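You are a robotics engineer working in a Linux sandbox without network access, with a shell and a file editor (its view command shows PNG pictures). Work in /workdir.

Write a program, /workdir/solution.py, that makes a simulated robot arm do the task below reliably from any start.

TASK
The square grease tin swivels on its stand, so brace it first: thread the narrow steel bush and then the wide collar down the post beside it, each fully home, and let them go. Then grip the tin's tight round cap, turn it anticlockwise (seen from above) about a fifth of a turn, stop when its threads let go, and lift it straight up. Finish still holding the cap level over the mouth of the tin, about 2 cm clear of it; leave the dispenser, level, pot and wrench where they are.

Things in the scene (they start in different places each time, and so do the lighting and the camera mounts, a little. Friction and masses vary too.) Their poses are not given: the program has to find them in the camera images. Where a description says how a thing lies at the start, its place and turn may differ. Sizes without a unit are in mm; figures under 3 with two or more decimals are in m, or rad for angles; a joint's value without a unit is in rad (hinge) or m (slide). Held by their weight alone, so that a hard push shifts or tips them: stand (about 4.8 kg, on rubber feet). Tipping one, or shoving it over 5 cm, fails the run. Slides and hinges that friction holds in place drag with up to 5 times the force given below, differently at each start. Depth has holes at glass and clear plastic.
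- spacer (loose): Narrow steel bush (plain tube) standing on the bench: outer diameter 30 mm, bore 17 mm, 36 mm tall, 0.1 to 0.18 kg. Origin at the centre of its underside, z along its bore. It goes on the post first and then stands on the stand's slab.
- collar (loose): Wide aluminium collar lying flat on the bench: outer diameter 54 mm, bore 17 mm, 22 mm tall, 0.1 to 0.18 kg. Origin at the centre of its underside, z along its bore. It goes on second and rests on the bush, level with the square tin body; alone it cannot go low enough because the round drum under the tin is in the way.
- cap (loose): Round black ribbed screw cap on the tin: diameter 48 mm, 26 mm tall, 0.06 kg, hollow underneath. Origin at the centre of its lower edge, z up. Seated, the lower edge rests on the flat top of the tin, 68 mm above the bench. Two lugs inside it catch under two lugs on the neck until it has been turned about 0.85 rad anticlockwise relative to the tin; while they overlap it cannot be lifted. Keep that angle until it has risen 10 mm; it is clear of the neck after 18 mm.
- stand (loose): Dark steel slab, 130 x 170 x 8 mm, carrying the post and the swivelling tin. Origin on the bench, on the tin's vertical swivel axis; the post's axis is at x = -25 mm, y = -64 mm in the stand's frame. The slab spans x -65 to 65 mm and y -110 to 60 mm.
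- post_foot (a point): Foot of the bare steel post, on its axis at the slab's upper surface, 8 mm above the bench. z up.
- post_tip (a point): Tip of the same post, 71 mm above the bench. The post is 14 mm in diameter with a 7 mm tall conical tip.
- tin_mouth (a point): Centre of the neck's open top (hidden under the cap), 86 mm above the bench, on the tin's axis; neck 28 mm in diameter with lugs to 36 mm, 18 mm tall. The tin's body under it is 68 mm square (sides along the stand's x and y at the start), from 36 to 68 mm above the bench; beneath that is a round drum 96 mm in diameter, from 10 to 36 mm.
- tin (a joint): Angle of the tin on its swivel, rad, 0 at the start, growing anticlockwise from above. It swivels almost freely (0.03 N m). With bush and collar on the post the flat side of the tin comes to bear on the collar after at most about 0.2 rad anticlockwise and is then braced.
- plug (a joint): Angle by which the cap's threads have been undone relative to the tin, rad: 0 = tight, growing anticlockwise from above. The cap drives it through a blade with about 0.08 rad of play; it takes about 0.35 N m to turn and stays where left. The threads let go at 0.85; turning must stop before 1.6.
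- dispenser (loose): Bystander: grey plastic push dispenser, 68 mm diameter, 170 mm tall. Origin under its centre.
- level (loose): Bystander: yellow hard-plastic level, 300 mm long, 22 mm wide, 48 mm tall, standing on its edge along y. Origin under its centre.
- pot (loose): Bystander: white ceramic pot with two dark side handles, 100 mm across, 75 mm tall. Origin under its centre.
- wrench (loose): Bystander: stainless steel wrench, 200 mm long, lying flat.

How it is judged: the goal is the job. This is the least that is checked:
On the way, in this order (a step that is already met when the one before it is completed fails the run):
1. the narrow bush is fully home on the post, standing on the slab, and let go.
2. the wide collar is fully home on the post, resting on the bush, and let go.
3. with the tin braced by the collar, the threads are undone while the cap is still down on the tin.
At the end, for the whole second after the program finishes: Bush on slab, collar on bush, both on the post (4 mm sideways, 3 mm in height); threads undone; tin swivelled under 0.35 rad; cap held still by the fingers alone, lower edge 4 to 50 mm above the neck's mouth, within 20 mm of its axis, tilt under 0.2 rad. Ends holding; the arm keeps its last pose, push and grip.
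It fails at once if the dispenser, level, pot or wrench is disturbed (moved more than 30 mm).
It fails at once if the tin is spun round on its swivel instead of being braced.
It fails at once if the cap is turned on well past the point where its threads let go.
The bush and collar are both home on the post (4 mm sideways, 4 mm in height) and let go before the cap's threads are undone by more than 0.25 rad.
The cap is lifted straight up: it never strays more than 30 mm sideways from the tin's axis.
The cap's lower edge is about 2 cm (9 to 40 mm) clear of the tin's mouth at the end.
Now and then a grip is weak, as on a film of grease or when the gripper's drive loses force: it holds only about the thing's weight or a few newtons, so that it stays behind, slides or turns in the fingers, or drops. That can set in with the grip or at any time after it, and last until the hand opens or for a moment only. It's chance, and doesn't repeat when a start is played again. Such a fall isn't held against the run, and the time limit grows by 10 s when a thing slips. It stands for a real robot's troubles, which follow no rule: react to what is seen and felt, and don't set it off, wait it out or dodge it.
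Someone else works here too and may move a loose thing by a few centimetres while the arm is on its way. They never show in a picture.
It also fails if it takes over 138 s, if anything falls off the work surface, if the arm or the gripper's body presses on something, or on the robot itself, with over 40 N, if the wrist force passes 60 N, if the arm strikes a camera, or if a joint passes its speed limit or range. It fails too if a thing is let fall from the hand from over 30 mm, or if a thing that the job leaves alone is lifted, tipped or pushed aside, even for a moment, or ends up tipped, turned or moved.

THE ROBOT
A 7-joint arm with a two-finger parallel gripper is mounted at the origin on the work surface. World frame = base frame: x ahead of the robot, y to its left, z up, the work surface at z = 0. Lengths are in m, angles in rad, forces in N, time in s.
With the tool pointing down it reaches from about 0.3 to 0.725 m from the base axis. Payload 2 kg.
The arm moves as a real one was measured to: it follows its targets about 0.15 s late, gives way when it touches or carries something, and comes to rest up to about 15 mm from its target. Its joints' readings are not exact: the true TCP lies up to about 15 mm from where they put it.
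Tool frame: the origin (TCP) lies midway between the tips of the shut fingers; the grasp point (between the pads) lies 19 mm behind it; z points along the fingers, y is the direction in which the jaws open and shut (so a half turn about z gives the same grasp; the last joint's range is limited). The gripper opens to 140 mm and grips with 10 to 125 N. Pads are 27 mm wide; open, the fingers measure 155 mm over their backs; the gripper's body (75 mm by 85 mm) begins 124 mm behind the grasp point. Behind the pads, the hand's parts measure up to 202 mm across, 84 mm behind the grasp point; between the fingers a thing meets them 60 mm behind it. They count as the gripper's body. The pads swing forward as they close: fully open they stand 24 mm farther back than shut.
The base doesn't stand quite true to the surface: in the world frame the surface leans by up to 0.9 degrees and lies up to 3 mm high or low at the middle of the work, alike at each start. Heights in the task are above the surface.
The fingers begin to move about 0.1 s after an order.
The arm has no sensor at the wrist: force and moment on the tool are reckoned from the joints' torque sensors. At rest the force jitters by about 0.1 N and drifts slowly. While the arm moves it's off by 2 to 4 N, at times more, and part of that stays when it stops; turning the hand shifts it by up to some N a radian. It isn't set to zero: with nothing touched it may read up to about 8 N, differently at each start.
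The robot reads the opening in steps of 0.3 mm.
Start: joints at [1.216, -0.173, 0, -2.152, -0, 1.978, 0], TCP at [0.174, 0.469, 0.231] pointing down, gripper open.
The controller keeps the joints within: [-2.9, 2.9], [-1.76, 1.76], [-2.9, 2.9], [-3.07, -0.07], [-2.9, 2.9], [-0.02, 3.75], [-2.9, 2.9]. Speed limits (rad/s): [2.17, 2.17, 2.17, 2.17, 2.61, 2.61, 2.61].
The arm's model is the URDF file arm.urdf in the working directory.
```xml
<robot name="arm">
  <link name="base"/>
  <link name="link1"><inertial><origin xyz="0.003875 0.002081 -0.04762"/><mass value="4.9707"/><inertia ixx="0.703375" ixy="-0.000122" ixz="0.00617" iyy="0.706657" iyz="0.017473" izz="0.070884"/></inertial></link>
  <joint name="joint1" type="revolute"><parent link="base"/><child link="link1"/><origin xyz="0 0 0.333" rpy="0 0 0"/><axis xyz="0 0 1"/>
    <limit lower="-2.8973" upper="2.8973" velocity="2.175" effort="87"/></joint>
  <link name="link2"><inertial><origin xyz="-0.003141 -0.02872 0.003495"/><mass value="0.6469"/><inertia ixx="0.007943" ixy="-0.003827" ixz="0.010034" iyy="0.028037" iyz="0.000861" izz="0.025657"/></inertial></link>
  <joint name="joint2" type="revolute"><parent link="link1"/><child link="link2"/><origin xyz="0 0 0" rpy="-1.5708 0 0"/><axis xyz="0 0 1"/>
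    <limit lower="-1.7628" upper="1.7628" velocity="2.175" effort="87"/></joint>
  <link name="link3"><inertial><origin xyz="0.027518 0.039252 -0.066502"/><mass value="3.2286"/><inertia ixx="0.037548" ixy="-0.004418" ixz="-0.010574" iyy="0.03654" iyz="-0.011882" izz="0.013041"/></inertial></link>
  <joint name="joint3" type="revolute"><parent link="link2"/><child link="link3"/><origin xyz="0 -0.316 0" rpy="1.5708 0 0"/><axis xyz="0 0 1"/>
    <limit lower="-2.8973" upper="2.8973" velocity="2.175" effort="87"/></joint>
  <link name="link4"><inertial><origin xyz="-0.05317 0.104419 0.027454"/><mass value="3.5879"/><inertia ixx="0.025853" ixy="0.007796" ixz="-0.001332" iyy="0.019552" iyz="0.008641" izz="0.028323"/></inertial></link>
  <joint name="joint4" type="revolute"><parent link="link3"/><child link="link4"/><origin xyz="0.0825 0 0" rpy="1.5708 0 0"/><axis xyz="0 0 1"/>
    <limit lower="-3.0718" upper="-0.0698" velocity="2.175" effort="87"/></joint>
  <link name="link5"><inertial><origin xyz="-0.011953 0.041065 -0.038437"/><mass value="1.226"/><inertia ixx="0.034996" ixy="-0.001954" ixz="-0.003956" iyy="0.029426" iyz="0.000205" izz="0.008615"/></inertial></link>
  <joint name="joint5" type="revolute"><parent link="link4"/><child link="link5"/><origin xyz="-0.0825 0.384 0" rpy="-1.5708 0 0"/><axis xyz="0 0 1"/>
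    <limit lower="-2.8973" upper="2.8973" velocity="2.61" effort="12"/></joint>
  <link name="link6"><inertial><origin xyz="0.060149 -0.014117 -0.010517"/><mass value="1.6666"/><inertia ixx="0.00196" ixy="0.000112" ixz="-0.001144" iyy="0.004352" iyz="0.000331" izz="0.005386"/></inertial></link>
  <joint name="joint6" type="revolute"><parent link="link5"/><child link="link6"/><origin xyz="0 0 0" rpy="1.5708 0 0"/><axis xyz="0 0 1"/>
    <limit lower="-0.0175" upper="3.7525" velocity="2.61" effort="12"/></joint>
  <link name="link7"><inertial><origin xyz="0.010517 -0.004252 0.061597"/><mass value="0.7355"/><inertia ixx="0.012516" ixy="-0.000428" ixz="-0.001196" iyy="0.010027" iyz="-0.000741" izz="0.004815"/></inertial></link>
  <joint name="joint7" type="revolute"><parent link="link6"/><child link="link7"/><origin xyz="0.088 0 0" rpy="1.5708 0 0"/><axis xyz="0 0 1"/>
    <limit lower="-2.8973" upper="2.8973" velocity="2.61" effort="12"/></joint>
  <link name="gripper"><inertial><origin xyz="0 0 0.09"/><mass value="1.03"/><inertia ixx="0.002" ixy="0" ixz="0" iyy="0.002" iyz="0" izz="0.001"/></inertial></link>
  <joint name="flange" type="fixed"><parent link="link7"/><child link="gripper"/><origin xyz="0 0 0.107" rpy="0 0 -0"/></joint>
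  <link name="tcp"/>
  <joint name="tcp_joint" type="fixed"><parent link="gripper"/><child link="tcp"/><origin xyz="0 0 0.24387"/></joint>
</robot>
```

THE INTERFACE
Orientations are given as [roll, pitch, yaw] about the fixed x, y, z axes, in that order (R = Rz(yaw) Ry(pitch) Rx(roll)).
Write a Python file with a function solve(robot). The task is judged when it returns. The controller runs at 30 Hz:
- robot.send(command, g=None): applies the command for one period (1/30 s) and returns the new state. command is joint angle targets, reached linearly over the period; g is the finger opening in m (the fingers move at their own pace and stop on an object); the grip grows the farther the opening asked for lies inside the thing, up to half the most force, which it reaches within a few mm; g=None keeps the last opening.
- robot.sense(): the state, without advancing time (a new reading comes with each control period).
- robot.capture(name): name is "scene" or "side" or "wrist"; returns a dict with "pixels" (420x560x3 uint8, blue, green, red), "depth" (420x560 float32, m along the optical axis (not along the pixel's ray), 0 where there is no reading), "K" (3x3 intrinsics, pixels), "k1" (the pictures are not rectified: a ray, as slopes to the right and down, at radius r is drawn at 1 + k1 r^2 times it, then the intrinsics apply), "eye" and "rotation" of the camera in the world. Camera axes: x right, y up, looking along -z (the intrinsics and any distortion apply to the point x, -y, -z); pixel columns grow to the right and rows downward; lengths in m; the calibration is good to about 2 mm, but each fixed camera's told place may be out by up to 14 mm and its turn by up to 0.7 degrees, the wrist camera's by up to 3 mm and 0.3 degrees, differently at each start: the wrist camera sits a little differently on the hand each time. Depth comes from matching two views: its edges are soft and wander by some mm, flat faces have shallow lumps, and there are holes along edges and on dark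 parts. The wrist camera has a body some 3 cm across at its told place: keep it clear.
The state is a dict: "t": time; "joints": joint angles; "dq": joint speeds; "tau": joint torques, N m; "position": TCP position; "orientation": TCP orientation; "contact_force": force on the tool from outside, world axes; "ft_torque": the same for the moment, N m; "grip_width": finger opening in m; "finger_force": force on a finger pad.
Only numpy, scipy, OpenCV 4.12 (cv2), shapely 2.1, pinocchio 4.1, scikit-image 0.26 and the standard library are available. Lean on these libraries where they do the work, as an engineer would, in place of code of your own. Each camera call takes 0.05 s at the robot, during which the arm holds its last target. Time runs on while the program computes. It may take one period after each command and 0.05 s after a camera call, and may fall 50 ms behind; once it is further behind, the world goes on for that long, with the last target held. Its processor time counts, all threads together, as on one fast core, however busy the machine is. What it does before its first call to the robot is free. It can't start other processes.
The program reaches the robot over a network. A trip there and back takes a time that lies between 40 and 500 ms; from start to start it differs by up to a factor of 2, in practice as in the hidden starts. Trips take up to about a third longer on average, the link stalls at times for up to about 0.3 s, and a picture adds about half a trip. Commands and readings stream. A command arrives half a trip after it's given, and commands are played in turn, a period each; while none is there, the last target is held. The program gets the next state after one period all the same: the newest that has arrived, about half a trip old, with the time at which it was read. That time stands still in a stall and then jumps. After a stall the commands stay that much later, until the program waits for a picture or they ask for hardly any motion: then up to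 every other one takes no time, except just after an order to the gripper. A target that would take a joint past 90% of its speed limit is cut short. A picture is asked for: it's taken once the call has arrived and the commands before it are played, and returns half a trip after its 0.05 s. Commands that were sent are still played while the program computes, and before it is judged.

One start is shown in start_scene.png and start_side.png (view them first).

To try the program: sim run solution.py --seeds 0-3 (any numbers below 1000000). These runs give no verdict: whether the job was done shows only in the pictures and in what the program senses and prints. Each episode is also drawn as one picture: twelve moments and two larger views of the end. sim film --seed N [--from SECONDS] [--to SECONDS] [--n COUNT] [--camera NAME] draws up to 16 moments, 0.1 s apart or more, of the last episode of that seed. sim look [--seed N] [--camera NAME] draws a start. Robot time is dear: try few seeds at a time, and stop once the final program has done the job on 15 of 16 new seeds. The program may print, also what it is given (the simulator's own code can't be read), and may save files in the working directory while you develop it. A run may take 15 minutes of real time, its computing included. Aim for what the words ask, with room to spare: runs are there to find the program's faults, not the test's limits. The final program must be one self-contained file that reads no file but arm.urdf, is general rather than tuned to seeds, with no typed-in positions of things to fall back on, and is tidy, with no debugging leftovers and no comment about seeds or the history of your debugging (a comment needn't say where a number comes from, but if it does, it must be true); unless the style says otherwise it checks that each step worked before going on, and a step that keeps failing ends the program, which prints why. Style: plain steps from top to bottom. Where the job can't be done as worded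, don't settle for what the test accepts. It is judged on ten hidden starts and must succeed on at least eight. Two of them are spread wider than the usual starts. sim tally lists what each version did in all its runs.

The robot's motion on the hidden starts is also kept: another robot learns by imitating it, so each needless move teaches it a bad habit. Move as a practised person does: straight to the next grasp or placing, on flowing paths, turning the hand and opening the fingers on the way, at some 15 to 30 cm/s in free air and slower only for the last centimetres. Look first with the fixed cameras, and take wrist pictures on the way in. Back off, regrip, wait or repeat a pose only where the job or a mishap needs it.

```bash
cd /workdir; ls -la; sim --help; nproc; python3 -V
```

View /workdir/start_scene.png

View /workdir/start_side.png

```text
total 628
drwxr-xr-x  3 agent agent   4096 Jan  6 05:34 .
drwxr-xr-x 23 root  root    4096 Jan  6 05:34 ..
-rw-r--r--  1 agent agent   3564 Jan  1  1970 arm.urdf
drwxr-xr-x  2 agent agent   4096 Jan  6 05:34 pics
-rw-r--r--  1 agent agent 325454 Jan  1  1970 start_scene.png
-rw-r--r--  1 agent agent 295570 Jan  1  1970 start_side.png
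usage: sim [-h] {run,look,film,tally} ...

positional arguments:
  {run,look,film,tally}

options:
  -h, --help            show this help message and exit
4
Python 3.13.15
```

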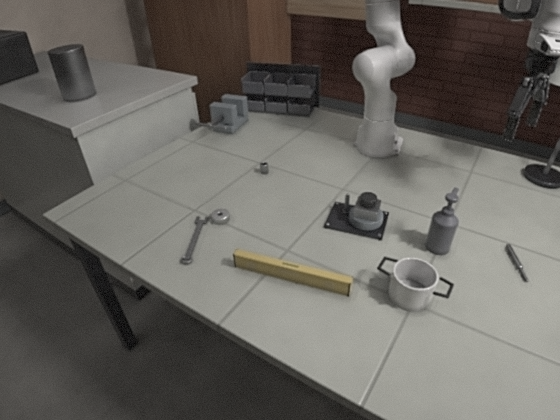

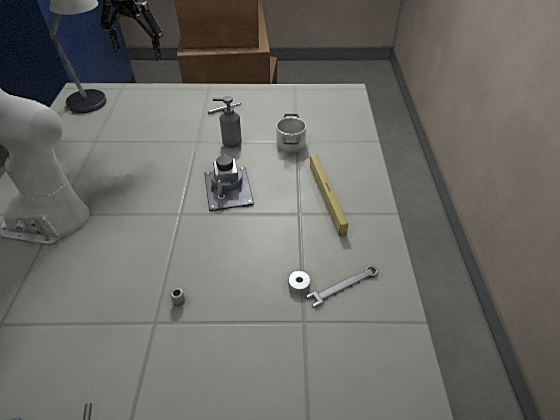

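```bash
cd /workdir; for c in run look film tally; do sim $c --help; done; ls pics; sim tally; python3 -c "import matplotlib; print(matplotlib.__version__)"; pip list 2>/dev/null
```

```text
usage: sim run [-h] [--seeds SEEDS] [--film] program

positional arguments:
  program

options:
  -h, --help     show this help message and exit
  --seeds SEEDS
  --film
usage: sim look [-h] [--seed SEED] [--camera CAMERA]

options:
  -h, --help       show this help message and exit
  --seed SEED
  --camera CAMERA
usage: sim film [-h] [--seed SEED] [--from START] [--to STOP] [--n N]
                [--camera CAMERA]

options:
  -h, --help       show this help message and exit
  --seed SEED
  --from START
  --to STOP
  --n N
  --camera CAMERA
usage: sim tally [-h] [program]

positional arguments:
  program

options:
  -h, --help  show this help message and exit
no runs yet
Traceback (most recent call last):
  File "<string>", line 1, in <module>
    import matplotlib; print(matplotlib.__version__)
    ^^^^^^^^^^^^^^^^^
ModuleNotFoundError: No module named 'matplotlib'
```

```bash
cd /workdir; for s in 0 1 2 3; do sim look --seed $s; done; sim look --seed 0 --camera wrist; ls -la pics
```

```text
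picture: /workdir/pics/look_1.png
picture: /workdir/pics/look_2.png
picture: /workdir/pics/look_3.png
picture: /workdir/pics/look_4.png
picture: /workdir/pics/look_5.png
total 1556
drwxr-xr-x 2 agent agent   4096 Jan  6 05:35 .
drwxr-xr-x 3 agent agent   4096 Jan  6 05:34 ..
-rw-r--r-- 1 agent agent 318050 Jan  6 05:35 look_1.png
-rw-r--r-- 1 agent agent 313901 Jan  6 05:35 look_2.png
-rw-r--r-- 1 agent agent 324642 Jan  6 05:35 look_3.png
-rw-r--r-- 1 agent agent 324853 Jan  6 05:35 look_4.png
-rw-r--r-- 1 agent agent 293945 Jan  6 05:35 look_5.png
```

```bash
cd /workdir; python3 -c "
import cv2,numpy as np
I=[cv2.imread(f'pics/look_{i}.png') for i in range(1,6)]
print([i.shape for i in I])
I.append(I[0]*0)
cv2.imwrite('m.png',np.vstack([np.hstack(I[:3]),np.hstack(I[3:])]))"
```

View /workdir/m.png

```text
[(420, 560, 3), (420, 560, 3), (420, 560, 3), (420, 560, 3), (420, 560, 3)]
```

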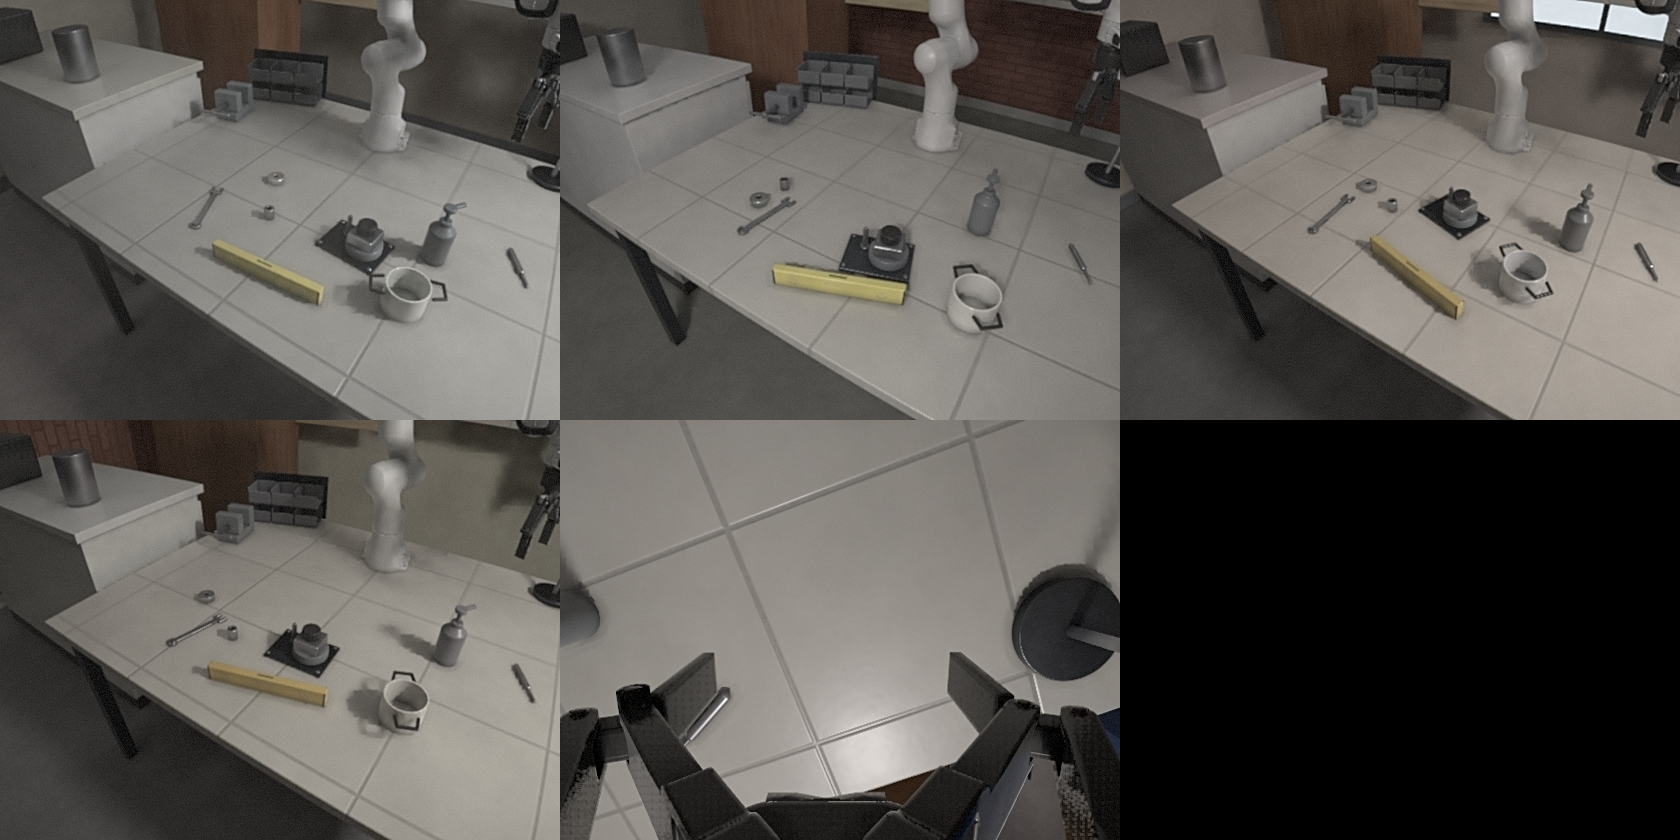

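```bash
cd /workdir; mkdir -p data; cat > grab.py <<'E'
import pickle,time,os,numpy as np
def solve(robot):
    s=robot.sense(); print(s)
    d={'s':s}
    for n in ('scene','side','wrist'):
        d[n]=robot.capture(n); print(n,robot.sense()['t'],{k:v for k,v in d[n].items() if k not in('pixels','depth')})
    pickle.dump(d,open(f'/workdir/data/start_{time.time_ns()}.pkl','wb'))
E
time sim run grab.py --seeds 0-5; ls data
```

```text
seed 0: ran (2.68 s)
  peaks (forces smoothed over 0.04 s; joint_speed as a share of its limit): {'wrist_N': 0.03, 'joint_speed': 0.0}
  printed:
    {'t': 0.0, 'joints': array([ 1.21599792e+00, -1.74135114e-01, -3.20588727e-05, -2.15388673e+00,
           -1.25093975e-07,  1.97836825e+00,  3.57219698e-06]), 'dq': array([-0.00362222, -0.00142772, -0.00279272, -0.00037844,  0.00150244,
            0.00542709,  0.00065118]), 'tau': array([ 7.88116080e-01, -2.60026310e+01,  5.68691317e-01,  2.45947591e+01,
            9.70257561e-01,  2.40105579e+00, -2.22938872e-02]), 'position': array([0.17342249, 0.46806358, 0.23052611]), 'orientation': array([-3.14158722e+00,  1.38336257e-03,  1.21596283e+00]), 'contact_force': array([ 1.75572195,  1.15209121, -1.7879837 ]), 'ft_torque': array([ 0.14584668, -0.37392925, -0.09792269]), 'finger_force': 0.0, 'grip_width': 0.139876}
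    scene 0.2667 {'K': array([[374.31045589,   0.        , 283.29290552],
           [  0.        , 374.31045589, 208.40396771],
           [  0.        ,   0.        ,   1.        ]]), 'k1': -0.09969842481260795, 'eye': array([1.25732102, 0.42298815, 0.69573356]), 'rotation': array([ 0.90616488, -0.00263835,  2.1755259 ])}
    side 0.8 {'K': array([[429.22286989,   0.        , 282.62362159],
           [  0.        , 429.22286989, 207.95760344],
           [  0.        ,   0.        ,   1.        ]]), 'k1': 0.04562664266684999, 'eye': array([ 0.61220298, -0.82543962,  0.89628771]), 'rotation': array([ 0.76556471,  0.00154479, -0.01279927])}
    wrist 1.2167 {'K': array([[346.96717463,   0.        , 277.77995533],
           [  0.        , 346.96717463, 205.46210753],
           [  0.        ,   0.        ,   1.        ]]), 'k1': -0.015100397805596858, 'eye': array([0.14589487, 0.40384404, 0.45356445]), 'rotation': array([-2.12824004e-01, -3.07657058e-04,  2.78623175e+00])}
seed 1: ran (3.61 s)
  peaks (forces smoothed over 0.04 s; joint_speed as a share of its limit): {'wrist_N': 0.03, 'joint_speed': 0.0}
  printed:
    {'t': 0.0, 'joints': array([ 1.21600020e+00, -1.74133024e-01, -3.52401548e-05, -2.15388900e+00,
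            5.19306045e-07,  1.97837429e+00, -9.36684834e-07]), 'dq': array([-3.08634572e-03, -6.68001306e-05,  4.19873613e-03,  2.79173901e-03,
            1.96243285e-03,  2.64551338e-03,  1.70104659e-03]), 'tau': array([  0.43215721, -25.11940309,   0.25316236,  25.17495549,
             0.65368956,   3.13636696,  -0.02941937]), 'position': array([0.17342299, 0.46806439, 0.23052452]), 'orientation': array([-3.14158607e+00,  1.38168999e-03,  1.21596623e+00]), 'contact_force': array([-0.44242981, -2.68286753, -0.50380839]), 'ft_torque': array([-0.10239092,  0.0303021 , -0.1007262 ]), 'finger_force': 0.0, 'grip_width': 0.139876}
    scene 0.5083 {'K': array([[374.31045589,   0.        , 283.29290552],
           [  0.        , 374.31045589, 208.40396771],
           [  0.        ,   0.        ,   1.        ]]), 'k1': -0.09969842481260795, 'eye': array([1.26348242, 0.40320642, 0.64998309]), 'rotation': array([0.91815097, 0.00265987, 2.14543464])}
    side 1.3333 {'K': array([[429.22286989,   0.        , 282.62362159],
           [  0.        , 429.22286989, 207.95760344],
           [  0.        ,   0.        ,   1.        ]]), 'k1': 0.04562664266684999, 'eye': array([ 0.6120238 , -0.81170775,  0.91145879]), 'rotation': array([ 0.74945744,  0.02415135, -0.04150657])}
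    wrist 2.0917 {'K': array([[346.96717463,   0.        , 277.77995533],
           [  0.        , 346.96717463, 205.46210753],
           [  0.        ,   0.        ,   1.        ]]), 'k1': -0.015100397805596858, 'eye': array([0.14589738, 0.40384292, 0.45356712]), 'rotation': array([-2.12823840e-01, -3.07504412e-04,  2.78623191e+00])}
seed 2: ran (3.48 s)
  peaks (forces smoothed over 0.04 s; joint_speed as a share of its limit): {'wrist_N': 0.03, 'joint_speed': 0.0}
  printed:
    {'t': 0.0, 'joints': array([ 1.21600327e+00, -1.74132946e-01, -3.37730041e-05, -2.15388694e+00,
           -1.96254267e-06,  1.97837612e+00,  5.83572633e-07]), 'dq': array([ 0.00232667,  0.0013953 ,  0.00243826, -0.00304999,  0.00151006,
            0.0007757 ,  0.00056828]), 'tau': array([ -0.06353307, -26.14057338,  -0.2351195 ,  25.21030343,
             0.51865093,   2.83826969,   0.08296453]), 'position': array([0.1734221 , 0.46806634, 0.23052562]), 'orientation': array([-3.14158860e+00,  1.37788003e-03,  1.21597021e+00]), 'contact_force': array([-0.1511399 ,  0.28043846, -1.95608931]), 'ft_torque': array([0.05358971, 0.13373002, 0.01259521]), 'finger_force': 0.0, 'grip_width': 0.139876}
    scene 0.5 {'K': array([[374.31045589,   0.        , 283.29290552],
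           [  0.        , 374.31045589, 208.40396771],
           [  0.        ,   0.        ,   1.        ]]), 'k1': -0.09969842481260795, 'eye': array([1.27402065, 0.43524885, 0.67334631]), 'rotation': array([0.91738058, 0.02573097, 2.17560799])}
    side 1.2333 {'K': array([[429.22286989,   0.        , 282.62362159],
           [  0.        , 429.22286989, 207.95760344],
           [  0.        ,   0.        ,   1.        ]]), 'k1': 0.04562664266684999, 'eye': array([ 0.61055723, -0.80249334,  0.93449463]), 'rotation': array([ 0.72872962, -0.01350524, -0.02830731])}
    wrist 1.95 {'K': array([[346.96717463,   0.        , 277.77995533],
           [  0.        , 346.96717463, 205.46210753],
           [  0.        ,   0.        ,   1.        ]]), 'k1': -0.015100397805596858, 'eye': array([0.14590004, 0.40384722, 0.45357109]), 'rotation': array([-2.12824143e-01, -3.07585657e-04,  2.78623194e+00])}
seed 3: ran (3.1 s)
  peaks (forces smoothed over 0.04 s; joint_speed as a share of its limit): {'wrist_N': 0.03, 'joint_speed': 0.0}
  printed:
    {'t': 0.0, 'joints': array([ 1.21600106e+00, -1.74133356e-01, -3.60514144e-05, -2.15388720e+00,
            3.58950706e-06,  1.97837308e+00,  1.30288768e-06]), 'dq': array([ 4.13838455e-04,  2.11853838e-03, -4.80997714e-04, -2.19677579e-03,
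           -2.65330633e-04, -2.36576258e-03,  9.04020182e-05]), 'tau': array([  0.38764506, -24.082042  ,   0.19363813,  22.89167903,
             0.73985152,   2.19298578,   0.06060131]), 'position': array([0.17342226, 0.46806507, 0.23052543]), 'orientation': array([-3.14158312e+00,  1.38076093e-03,  1.21596283e+00]), 'contact_force': array([1.02554154, 1.04526269, 2.14545662]), 'ft_torque': array([ 0.13976525, -0.11382264, -0.01737002]), 'finger_force': 0.0, 'grip_width': 0.139876}
    scene 0.4333 {'K': array([[374.31045589,   0.        , 283.29290552],
           [  0.        , 374.31045589, 208.40396771],
           [  0.        ,   0.        ,   1.        ]]), 'k1': -0.09969842481260795, 'eye': array([1.27585152, 0.42164491, 0.67540575]), 'rotation': array([0.91430919, 0.0209994 , 2.17057854])}
    side 1.0083 {'K': array([[429.22286989,   0.        , 282.62362159],
           [  0.        , 429.22286989, 207.95760344],
           [  0.        ,   0.        ,   1.        ]]), 'k1': 0.04562664266684999, 'eye': array([ 0.5915794 , -0.7938511 ,  0.90031395]), 'rotation': array([ 0.74409585, -0.00800639, -0.02546424])}
    wrist 1.5667 {'K': array([[346.96717463,   0.        , 277.77995533],
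           [  0.        , 346.96717463, 205.46210753],
           [  0.        ,   0.        ,   1.        ]]), 'k1': -0.015100397805596858, 'eye': array([0.14589606, 0.40384457, 0.45356593]), 'rotation': array([-2.12823933e-01, -3.07524677e-04,  2.78623202e+00])}
seed 4: ran (3.18 s)
  peaks (forces smoothed over 0.04 s; joint_speed as a share of its limit): {'wrist_N': 0.03, 'joint_speed': 0.0}
  printed:
    {'t': 0.0, 'joints': array([ 1.21600074e+00, -1.74132928e-01, -3.44171652e-05, -2.15388537e+00,
            9.95155279e-07,  1.97837293e+00, -3.64736125e-06]), 'dq': array([-1.01720671e-03, -1.53735852e-03, -1.44017530e-03,  4.85813573e-04,
            1.14012623e-03, -8.70133517e-04,  8.09006922e-05]), 'tau': array([ -1.23153162, -25.43150881,  -1.3959139 ,  25.41338546,
            -0.07639591,   3.3674873 ,  -0.16145642]), 'position': array([0.17342262, 0.46806567, 0.23052607]), 'orientation': array([-3.14158577e+00,  1.37951567e-03,  1.21597010e+00]), 'contact_force': array([-3.74242584, -1.26761846, -0.58331123]), 'ft_torque': array([-0.15242146,  0.57164008, -0.22142487]), 'finger_force': 0.0, 'grip_width': 0.139876}
    scene 0.4333 {'K': array([[374.31045589,   0.        , 283.29290552],
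           [  0.        , 374.31045589, 208.40396771],
           [  0.        ,   0.        ,   1.        ]]), 'k1': -0.09969842481260795, 'eye': array([1.27258081, 0.44439999, 0.68155287]), 'rotation': array([0.93925687, 0.01655487, 2.15274082])}
    side 0.9833 {'K': array([[429.22286989,   0.        , 282.62362159],
           [  0.        , 429.22286989, 207.95760344],
           [  0.        ,   0.        ,   1.        ]]), 'k1': 0.04562664266684999, 'eye': array([ 0.62731768, -0.84137527,  0.92665126]), 'rotation': array([0.75811728, 0.00567159, 0.03636454])}
    wrist 1.6333 {'K': array([[346.96717463,   0.        , 277.77995533],
           [  0.        , 346.96717463, 205.46210753],
           [  0.        ,   0.        ,   1.        ]]), 'k1': -0.015100397805596858, 'eye': array([0.14589773, 0.40384125, 0.45356723]), 'rotation': array([-2.12823986e-01, -3.07644275e-04,  2.78623183e+00])}
seed 5: ran (2.95 s)
  peaks (forces smoothed over 0.04 s; joint_speed as a share of its limit): {'wrist_N': 0.03, 'joint_speed': 0.0}
  printed:
    {'t': 0.0, 'joints': array([ 1.21600123e+00, -1.74135347e-01, -3.50103164e-05, -2.15389068e+00,
            1.42849817e-06,  1.97837006e+00, -4.33827412e-06]), 'dq': array([-0.00175509, -0.0031584 ,  0.00135652, -0.00043556,  0.00134995,
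           -0.00475788, -0.00204374]), 'tau': array([ -0.22573339, -25.53784257,  -0.41994161,  25.08815839,
             0.71148577,   3.16183661,   0.24223288]), 'position': array([0.17342148, 0.46806286, 0.23052452]), 'orientation': array([-3.14158527e+00,  1.38527102e-03,  1.21597053e+00]), 'contact_force': array([-0.6608632 , -1.01871078, -0.53347042]), 'ft_torque': array([-0.281106  ,  0.09609745,  0.16972151]), 'finger_force': 0.0, 'grip_width': 0.139876}
    scene 0.5 {'K': array([[374.31045589,   0.        , 283.29290552],
           [  0.        , 374.31045589, 208.40396771],
           [  0.        ,   0.        ,   1.        ]]), 'k1': -0.09969842481260795, 'eye': array([1.267435  , 0.41557302, 0.67837023]), 'rotation': array([ 0.92298814, -0.00630617,  2.19933396])}
    side 0.9833 {'K': array([[429.22286989,   0.        , 282.62362159],
           [  0.        , 429.22286989, 207.95760344],
           [  0.        ,   0.        ,   1.        ]]), 'k1': 0.04562664266684999, 'eye': array([ 0.59066777, -0.81565037,  0.92144791]), 'rotation': array([ 0.76524625,  0.01758215, -0.04395405])}
    wrist 1.4833 {'K': array([[346.96717463,   0.        , 277.77995533],
           [  0.        , 346.96717463, 205.46210753],
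           [  0.        ,   0.        ,   1.        ]]), 'k1': -0.015100397805596858, 'eye': array([0.14589848, 0.40384789, 0.45356917]), 'rotation': array([-2.12823884e-01, -3.07690200e-04,  2.78623151e+00])}
6 run
start_1799213743411451802.pkl
start_1799213743683815087.pkl
start_1799213743865775957.pkl
start_1799213743899738871.pkl
start_1799213747113123510.pkl
start_1799213747291958328.pkl

real	0m7.600s
user	0m0.017s
sys	0m0.008s
```

```bash
cd /workdir; cat > util.py <<'E'
import numpy as np,cv2,pickle,glob
from scipy.spatial.transform import Rotation as Rot
def cloud(c):
    h,w=c['depth'].shape
    u,v=np.meshgrid(np.arange(w,dtype=np.float32),np.arange(h,dtype=np.float32))
    K=c['K'];xd=(u-K[0,2])/K[0,0];yd=(v-K[1,2])/K[1,1];x,y=xd,yd
    for _ in range(8):
        f=1+c['k1']*(x*x+y*y);x=xd/f;y=yd/f
    R=Rot.from_euler('xyz',c['rotation']).as_matrix()
    d=c['depth']
    P=np.stack([x*d,-y*d,-d],-1)@R.T+c['eye']
    P[d==0]=np.nan
    return P
def hcol(z,lo,hi):
    im=cv2.applyColorMap(np.clip((np.nan_to_num(z,nan=lo)-lo)/(hi-lo)*255,0,255).astype(np.uint8),cv2.COLORMAP_TURBO)
    im[np.isnan(z)]=0
    return im
E
python3 -c "
from util import *
fs=sorted(glob.glob('data/start*'))
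d=pickle.load(open(fs[0],'rb'))
rows=[]
for n,sl in (('scene',np.s_[130:340,160:480]),('side',np.s_[110:340,120:440])):
    P=cloud(d[n])
    rows.append(cv2.resize(np.hstack([d[n]['pixels'][sl],hcol(P[...,2],-.02,.1)[sl]]),None,fx=3,fy=3,interpolation=cv2.INTER_NEAREST))
cv2.imwrite('m.png',np.vstack(rows))
s=d['s'];R=Rot.from_euler('xyz',s['orientation']).as_matrix();c=d['wrist']
print(R.T@(c['eye']-s['position']),R.T@Rot.from_euler('xyz',c['rotation']).as_matrix())
"
```

View /workdir/m.png

```text
[-0.07009146 -0.00350192 -0.22294158] [[ 5.26982672e-04 -9.77145023e-01 -2.12573106e-01]
 [-9.99999815e-01 -5.79337938e-04  1.84005442e-04]
 [-3.02951667e-04  2.12572970e-01 -9.77145148e-01]]
```

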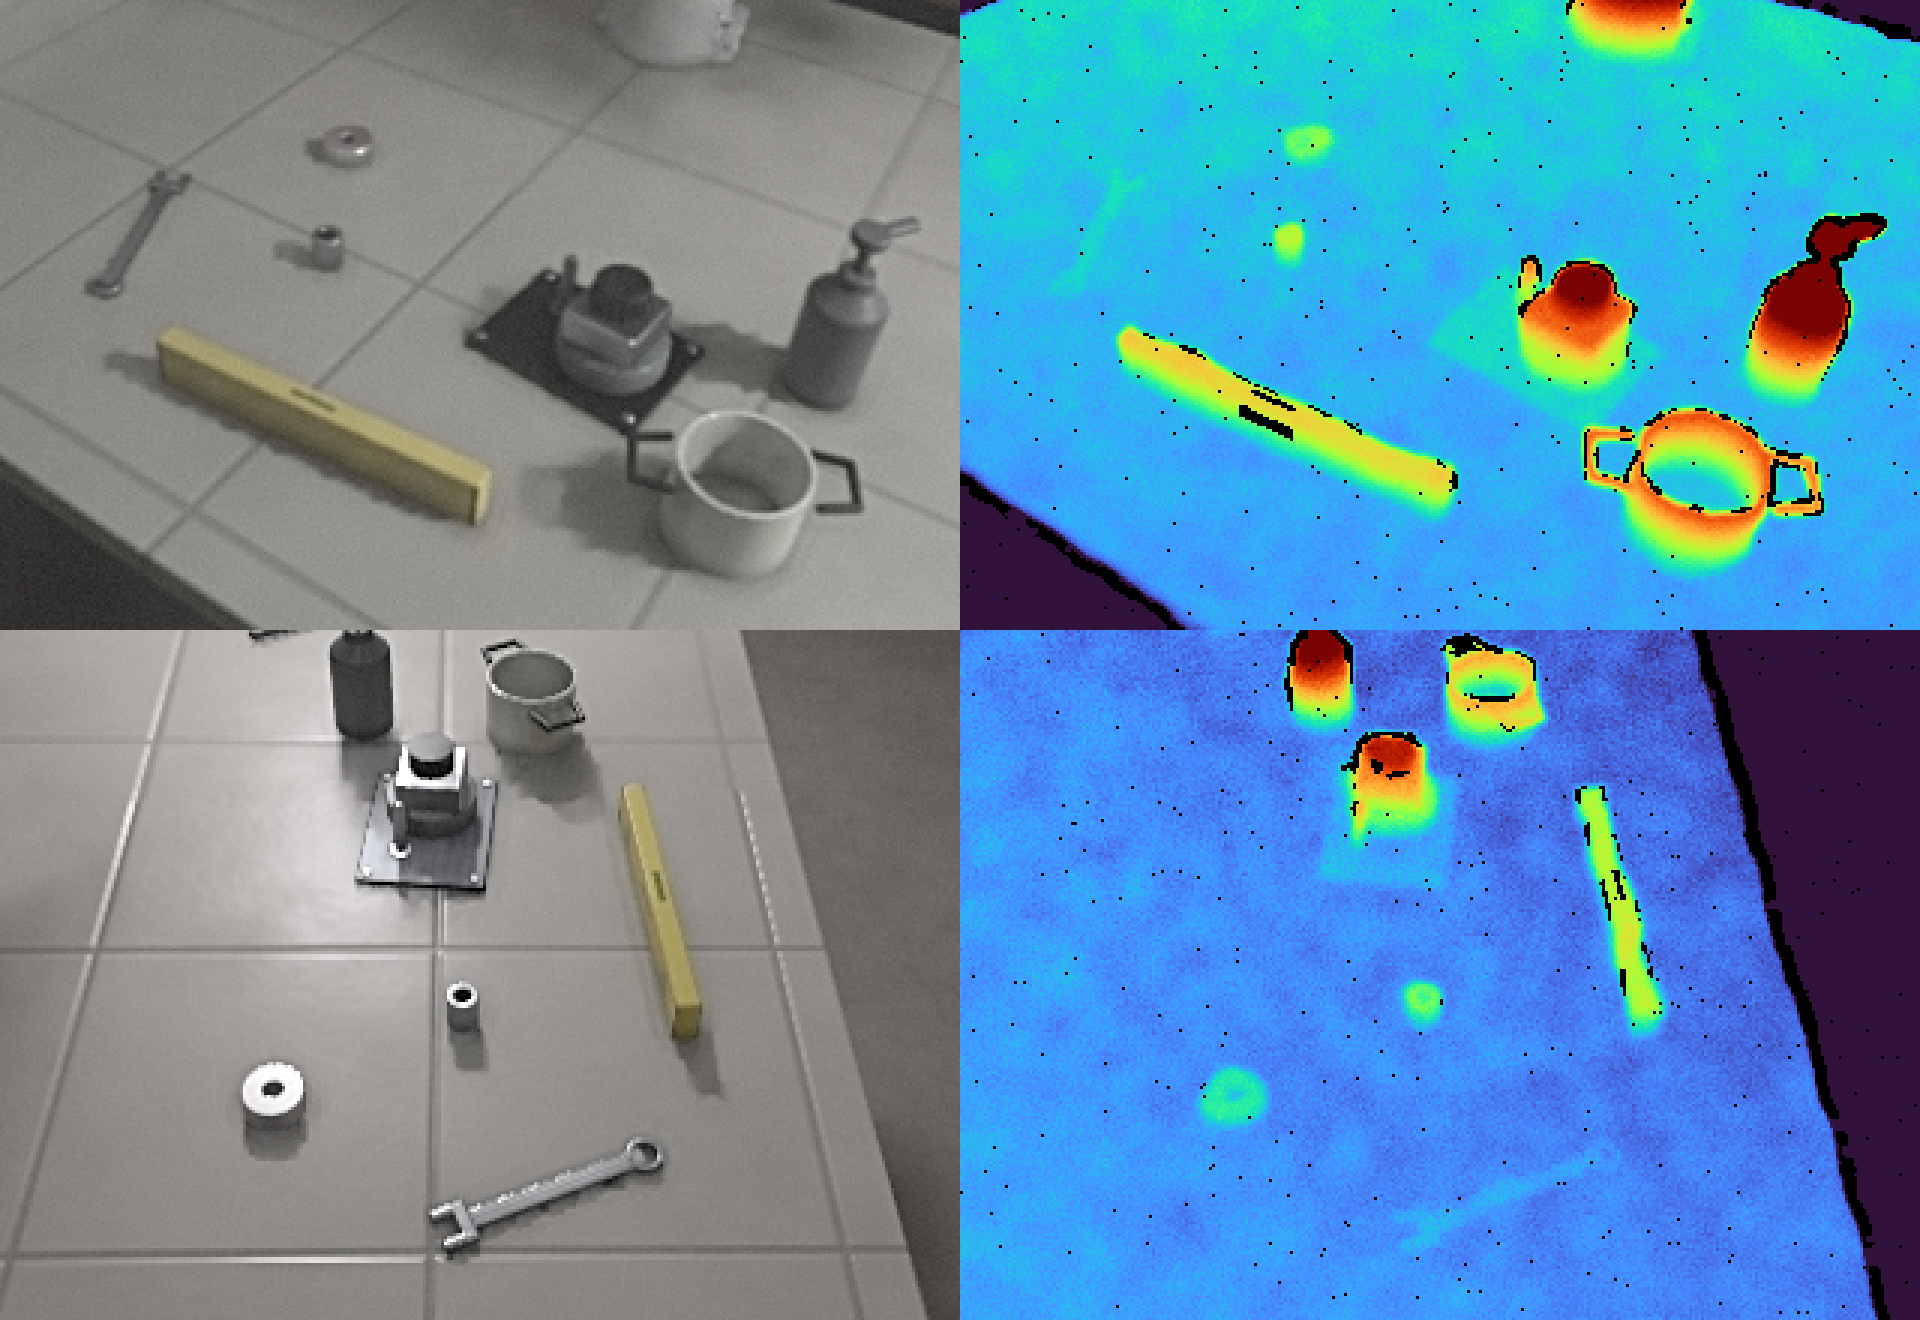

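```bash
cd /workdir; cat > t1.py <<'E'
from util import *
from scipy import ndimage as ni
rows=[]
for f in sorted(glob.glob('data/start*')):
    d=pickle.load(open(f,'rb'));row=[]
    for n in('scene','side'):
        P=cloud(d[n]).reshape(-1,3);P=P[np.isfinite(P[:,0])]
        P=P[(P[:,0]>.2)&(P[:,0]<.9)&(abs(P[:,1])<.5)&(P[:,2]>-.06)&(P[:,2]<.2)]
        A=np.c_[P[:,:2],np.ones(len(P))];m=abs(P[:,2]-np.median(P[:,2]))<.02
        for t in(.01,.005,.004):
            c=np.linalg.lstsq(A[m],P[m,2],rcond=None)[0];h=P[:,2]-A@c;m=abs(h)<t
        print(n,c.round(4),h[m].std().round(4))
        ij=((P[:,:2]-[.2,-.5])/.004).astype(int);H=np.full((176,251),-.01);np.maximum.at(H,tuple(ij.T),h)
        L,k=ni.label(ni.binary_dilation(H>.013));l=L[tuple(ij.T)]
        for i in range(1,k+1):
            s=(l==i)&(h>.013)
            if s.sum()>15:
                top=np.percentile(h[s],90);q=P[s&(h>top*.7),:2];print('  ',s.sum(),q.mean(0).round(3),round(top*1e3),(4e3*np.sqrt(np.linalg.eigvalsh(np.cov(q.T)))).round())
        row.append(cv2.resize(hcol(H,-.01,.1),None,fx=2,fy=2,interpolation=0))
    rows.append(np.vstack(row))
cv2.imwrite('m.png',np.vstack([np.hstack(rows[:3]),np.hstack(rows[3:6])]))
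E
python3 t1.py
```

View /workdir/m.png

```text
scene [-0.0095 -0.0071  0.015 ] 0.0017
   141 [ 0.437 -0.172] 23 [48. 60.]
   1302 [0.489 0.364] 151 [39. 72.]
   1344 [0.576 0.202] 93 [65. 72.]
   116 [ 0.594 -0.082] 34 [26. 44.]
   2189 [0.672 0.348] 67 [141. 164.]
   1827 [0.784 0.054] 47 [ 31. 358.]
side [-0.0118 -0.0084  0.0068] 0.0019
   265 [ 0.439 -0.181] 21 [50. 57.]
   674 [0.485 0.357] 137 [44. 94.]
   892 [0.565 0.185] 90 [62. 69.]
   150 [ 0.597 -0.083] 33 [31. 42.]
   856 [0.676 0.344] 64 [112. 170.]
   847 [0.78  0.019] 49 [ 28. 355.]
scene [ 0.0008 -0.0195 -0.0043] 0.0017
   1140 [0.434 0.357] 130 [52. 69.]
   1234 [0.628 0.049] 89 [64. 70.]
   126 [ 0.575 -0.386] 21 [50. 57.]
   1949 [0.684 0.323] 67 [107. 190.]
   109 [ 0.677 -0.182] 33 [30. 45.]
   1829 [0.786 0.026] 48 [ 32. 350.]
side [ 0.0012 -0.025  -0.0101] 0.0019
   721 [0.431 0.347] 124 [54. 82.]
   433 [ 0.571 -0.389] 23 [52. 54.]
   1130 [0.621 0.03 ] 90 [66. 70.]
   1021 [0.687 0.323] 64 [129. 169.]
   113 [ 0.678 -0.186] 29 [25. 35.]
   1028 [ 0.79  -0.006] 49 [ 28. 342.]
scene [-0.002  -0.0042 -0.0108] 0.0017
   1202 [0.444 0.38 ] 130 [51. 67.]
   1083 [0.515 0.084] 90 [63. 72.]
   131 [ 0.522 -0.24 ] 23 [52. 56.]
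   1982 [0.649 0.317] 67 [120. 180.]
   75 [ 0.575 -0.11 ] 33 [24. 41.]
   1581 [0.777 0.109] 48 [ 30. 355.]
side [ 0.007  -0.0088 -0.0036] 0.0019
   711 [0.45  0.369] 130 [48. 75.]
   1056 [0.523 0.068] 89 [62. 74.]
   332 [ 0.54  -0.246] 23 [53. 58.]
   146 [ 0.589 -0.112] 34 [29. 42.]
   934 [0.664 0.319] 64 [115. 181.]
   669 [0.781 0.077] 49 [ 22. 351.]
scene [ 0.0006 -0.0097 -0.0091] 0.0017
   1146 [0.424 0.294] 130 [56. 61.]
   88 [ 0.556 -0.276] 32 [29. 48.]
   2382 [0.707 0.365] 68 [117. 183.]
   1444 [0.666 0.144] 90 [58. 66.]
   175 [ 0.661 -0.29 ] 25 [44. 56.]
   2034 [0.805 0.097] 47 [ 32. 350.]
side [-0.007  -0.0158 -0.0034] 0.0019
   741 [0.41  0.281] 128 [51. 68.]
   20 [0.395 0.447] 53 [17. 81.]
   170 [ 0.548 -0.281] 31 [28. 39.]
   926 [0.649 0.121] 89 [62. 73.]
   391 [ 0.648 -0.298] 24 [54. 56.]
   889 [0.7   0.359] 65 [118. 179.]
   970 [0.803 0.065] 50 [ 29. 365.]
scene [-0.0077 -0.0147  0.0158] 0.0017
   68 [ 0.414 -0.214] 30 [24. 48.]
   3364 [0.497 0.321] 108 [60. 74.]
   1006 [0.526 0.026] 90 [58. 67.]
   160 [ 0.517 -0.212] 23 [55. 62.]
   1754 [0.79  0.062] 48 [ 31. 354.]
side [-0.008  -0.0081  0.0032] 0.0019
   145 [ 0.409 -0.22 ] 32 [28. 40.]
   708 [0.477 0.308] 129 [57. 70.]
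   1051 [0.511 0.005] 91 [65. 69.]
   17 [0.476 0.39 ] 130 [19. 41.]
   21 [0.476 0.454] 76 [12. 62.]
   288 [ 0.513 -0.223] 23 [53. 56.]
   803 [0.616 0.375] 65 [109. 172.]
   708 [0.779 0.026] 49 [ 25. 359.]
scene [-0.0069 -0.0199  0.0124] 0.0017
   23 [0.254 0.378] 67 [20. 38.]
   1226 [0.405 0.376] 130 [53. 88.]
   129 [ 0.381 -0.273] 26 [46. 62.]
   1311 [0.606 0.122] 90 [70. 71.]
   2227 [0.683 0.362] 66 [118. 185.]
   92 [ 0.648 -0.207] 33 [24. 46.]
   2043 [0.783 0.084] 48 [ 31. 351.]
side [ 0.0008 -0.0076  0.008 ] 0.0019
   349 [ 0.367 -0.276] 24 [51. 57.]
   689 [0.385 0.371] 126 [52. 75.]
   1006 [0.582 0.11 ] 91 [65. 69.]
   892 [0.67  0.366] 63 [118. 160.]
   172 [ 0.634 -0.205] 33 [31. 37.]
   903 [0.772 0.059] 49 [ 29. 354.]
```

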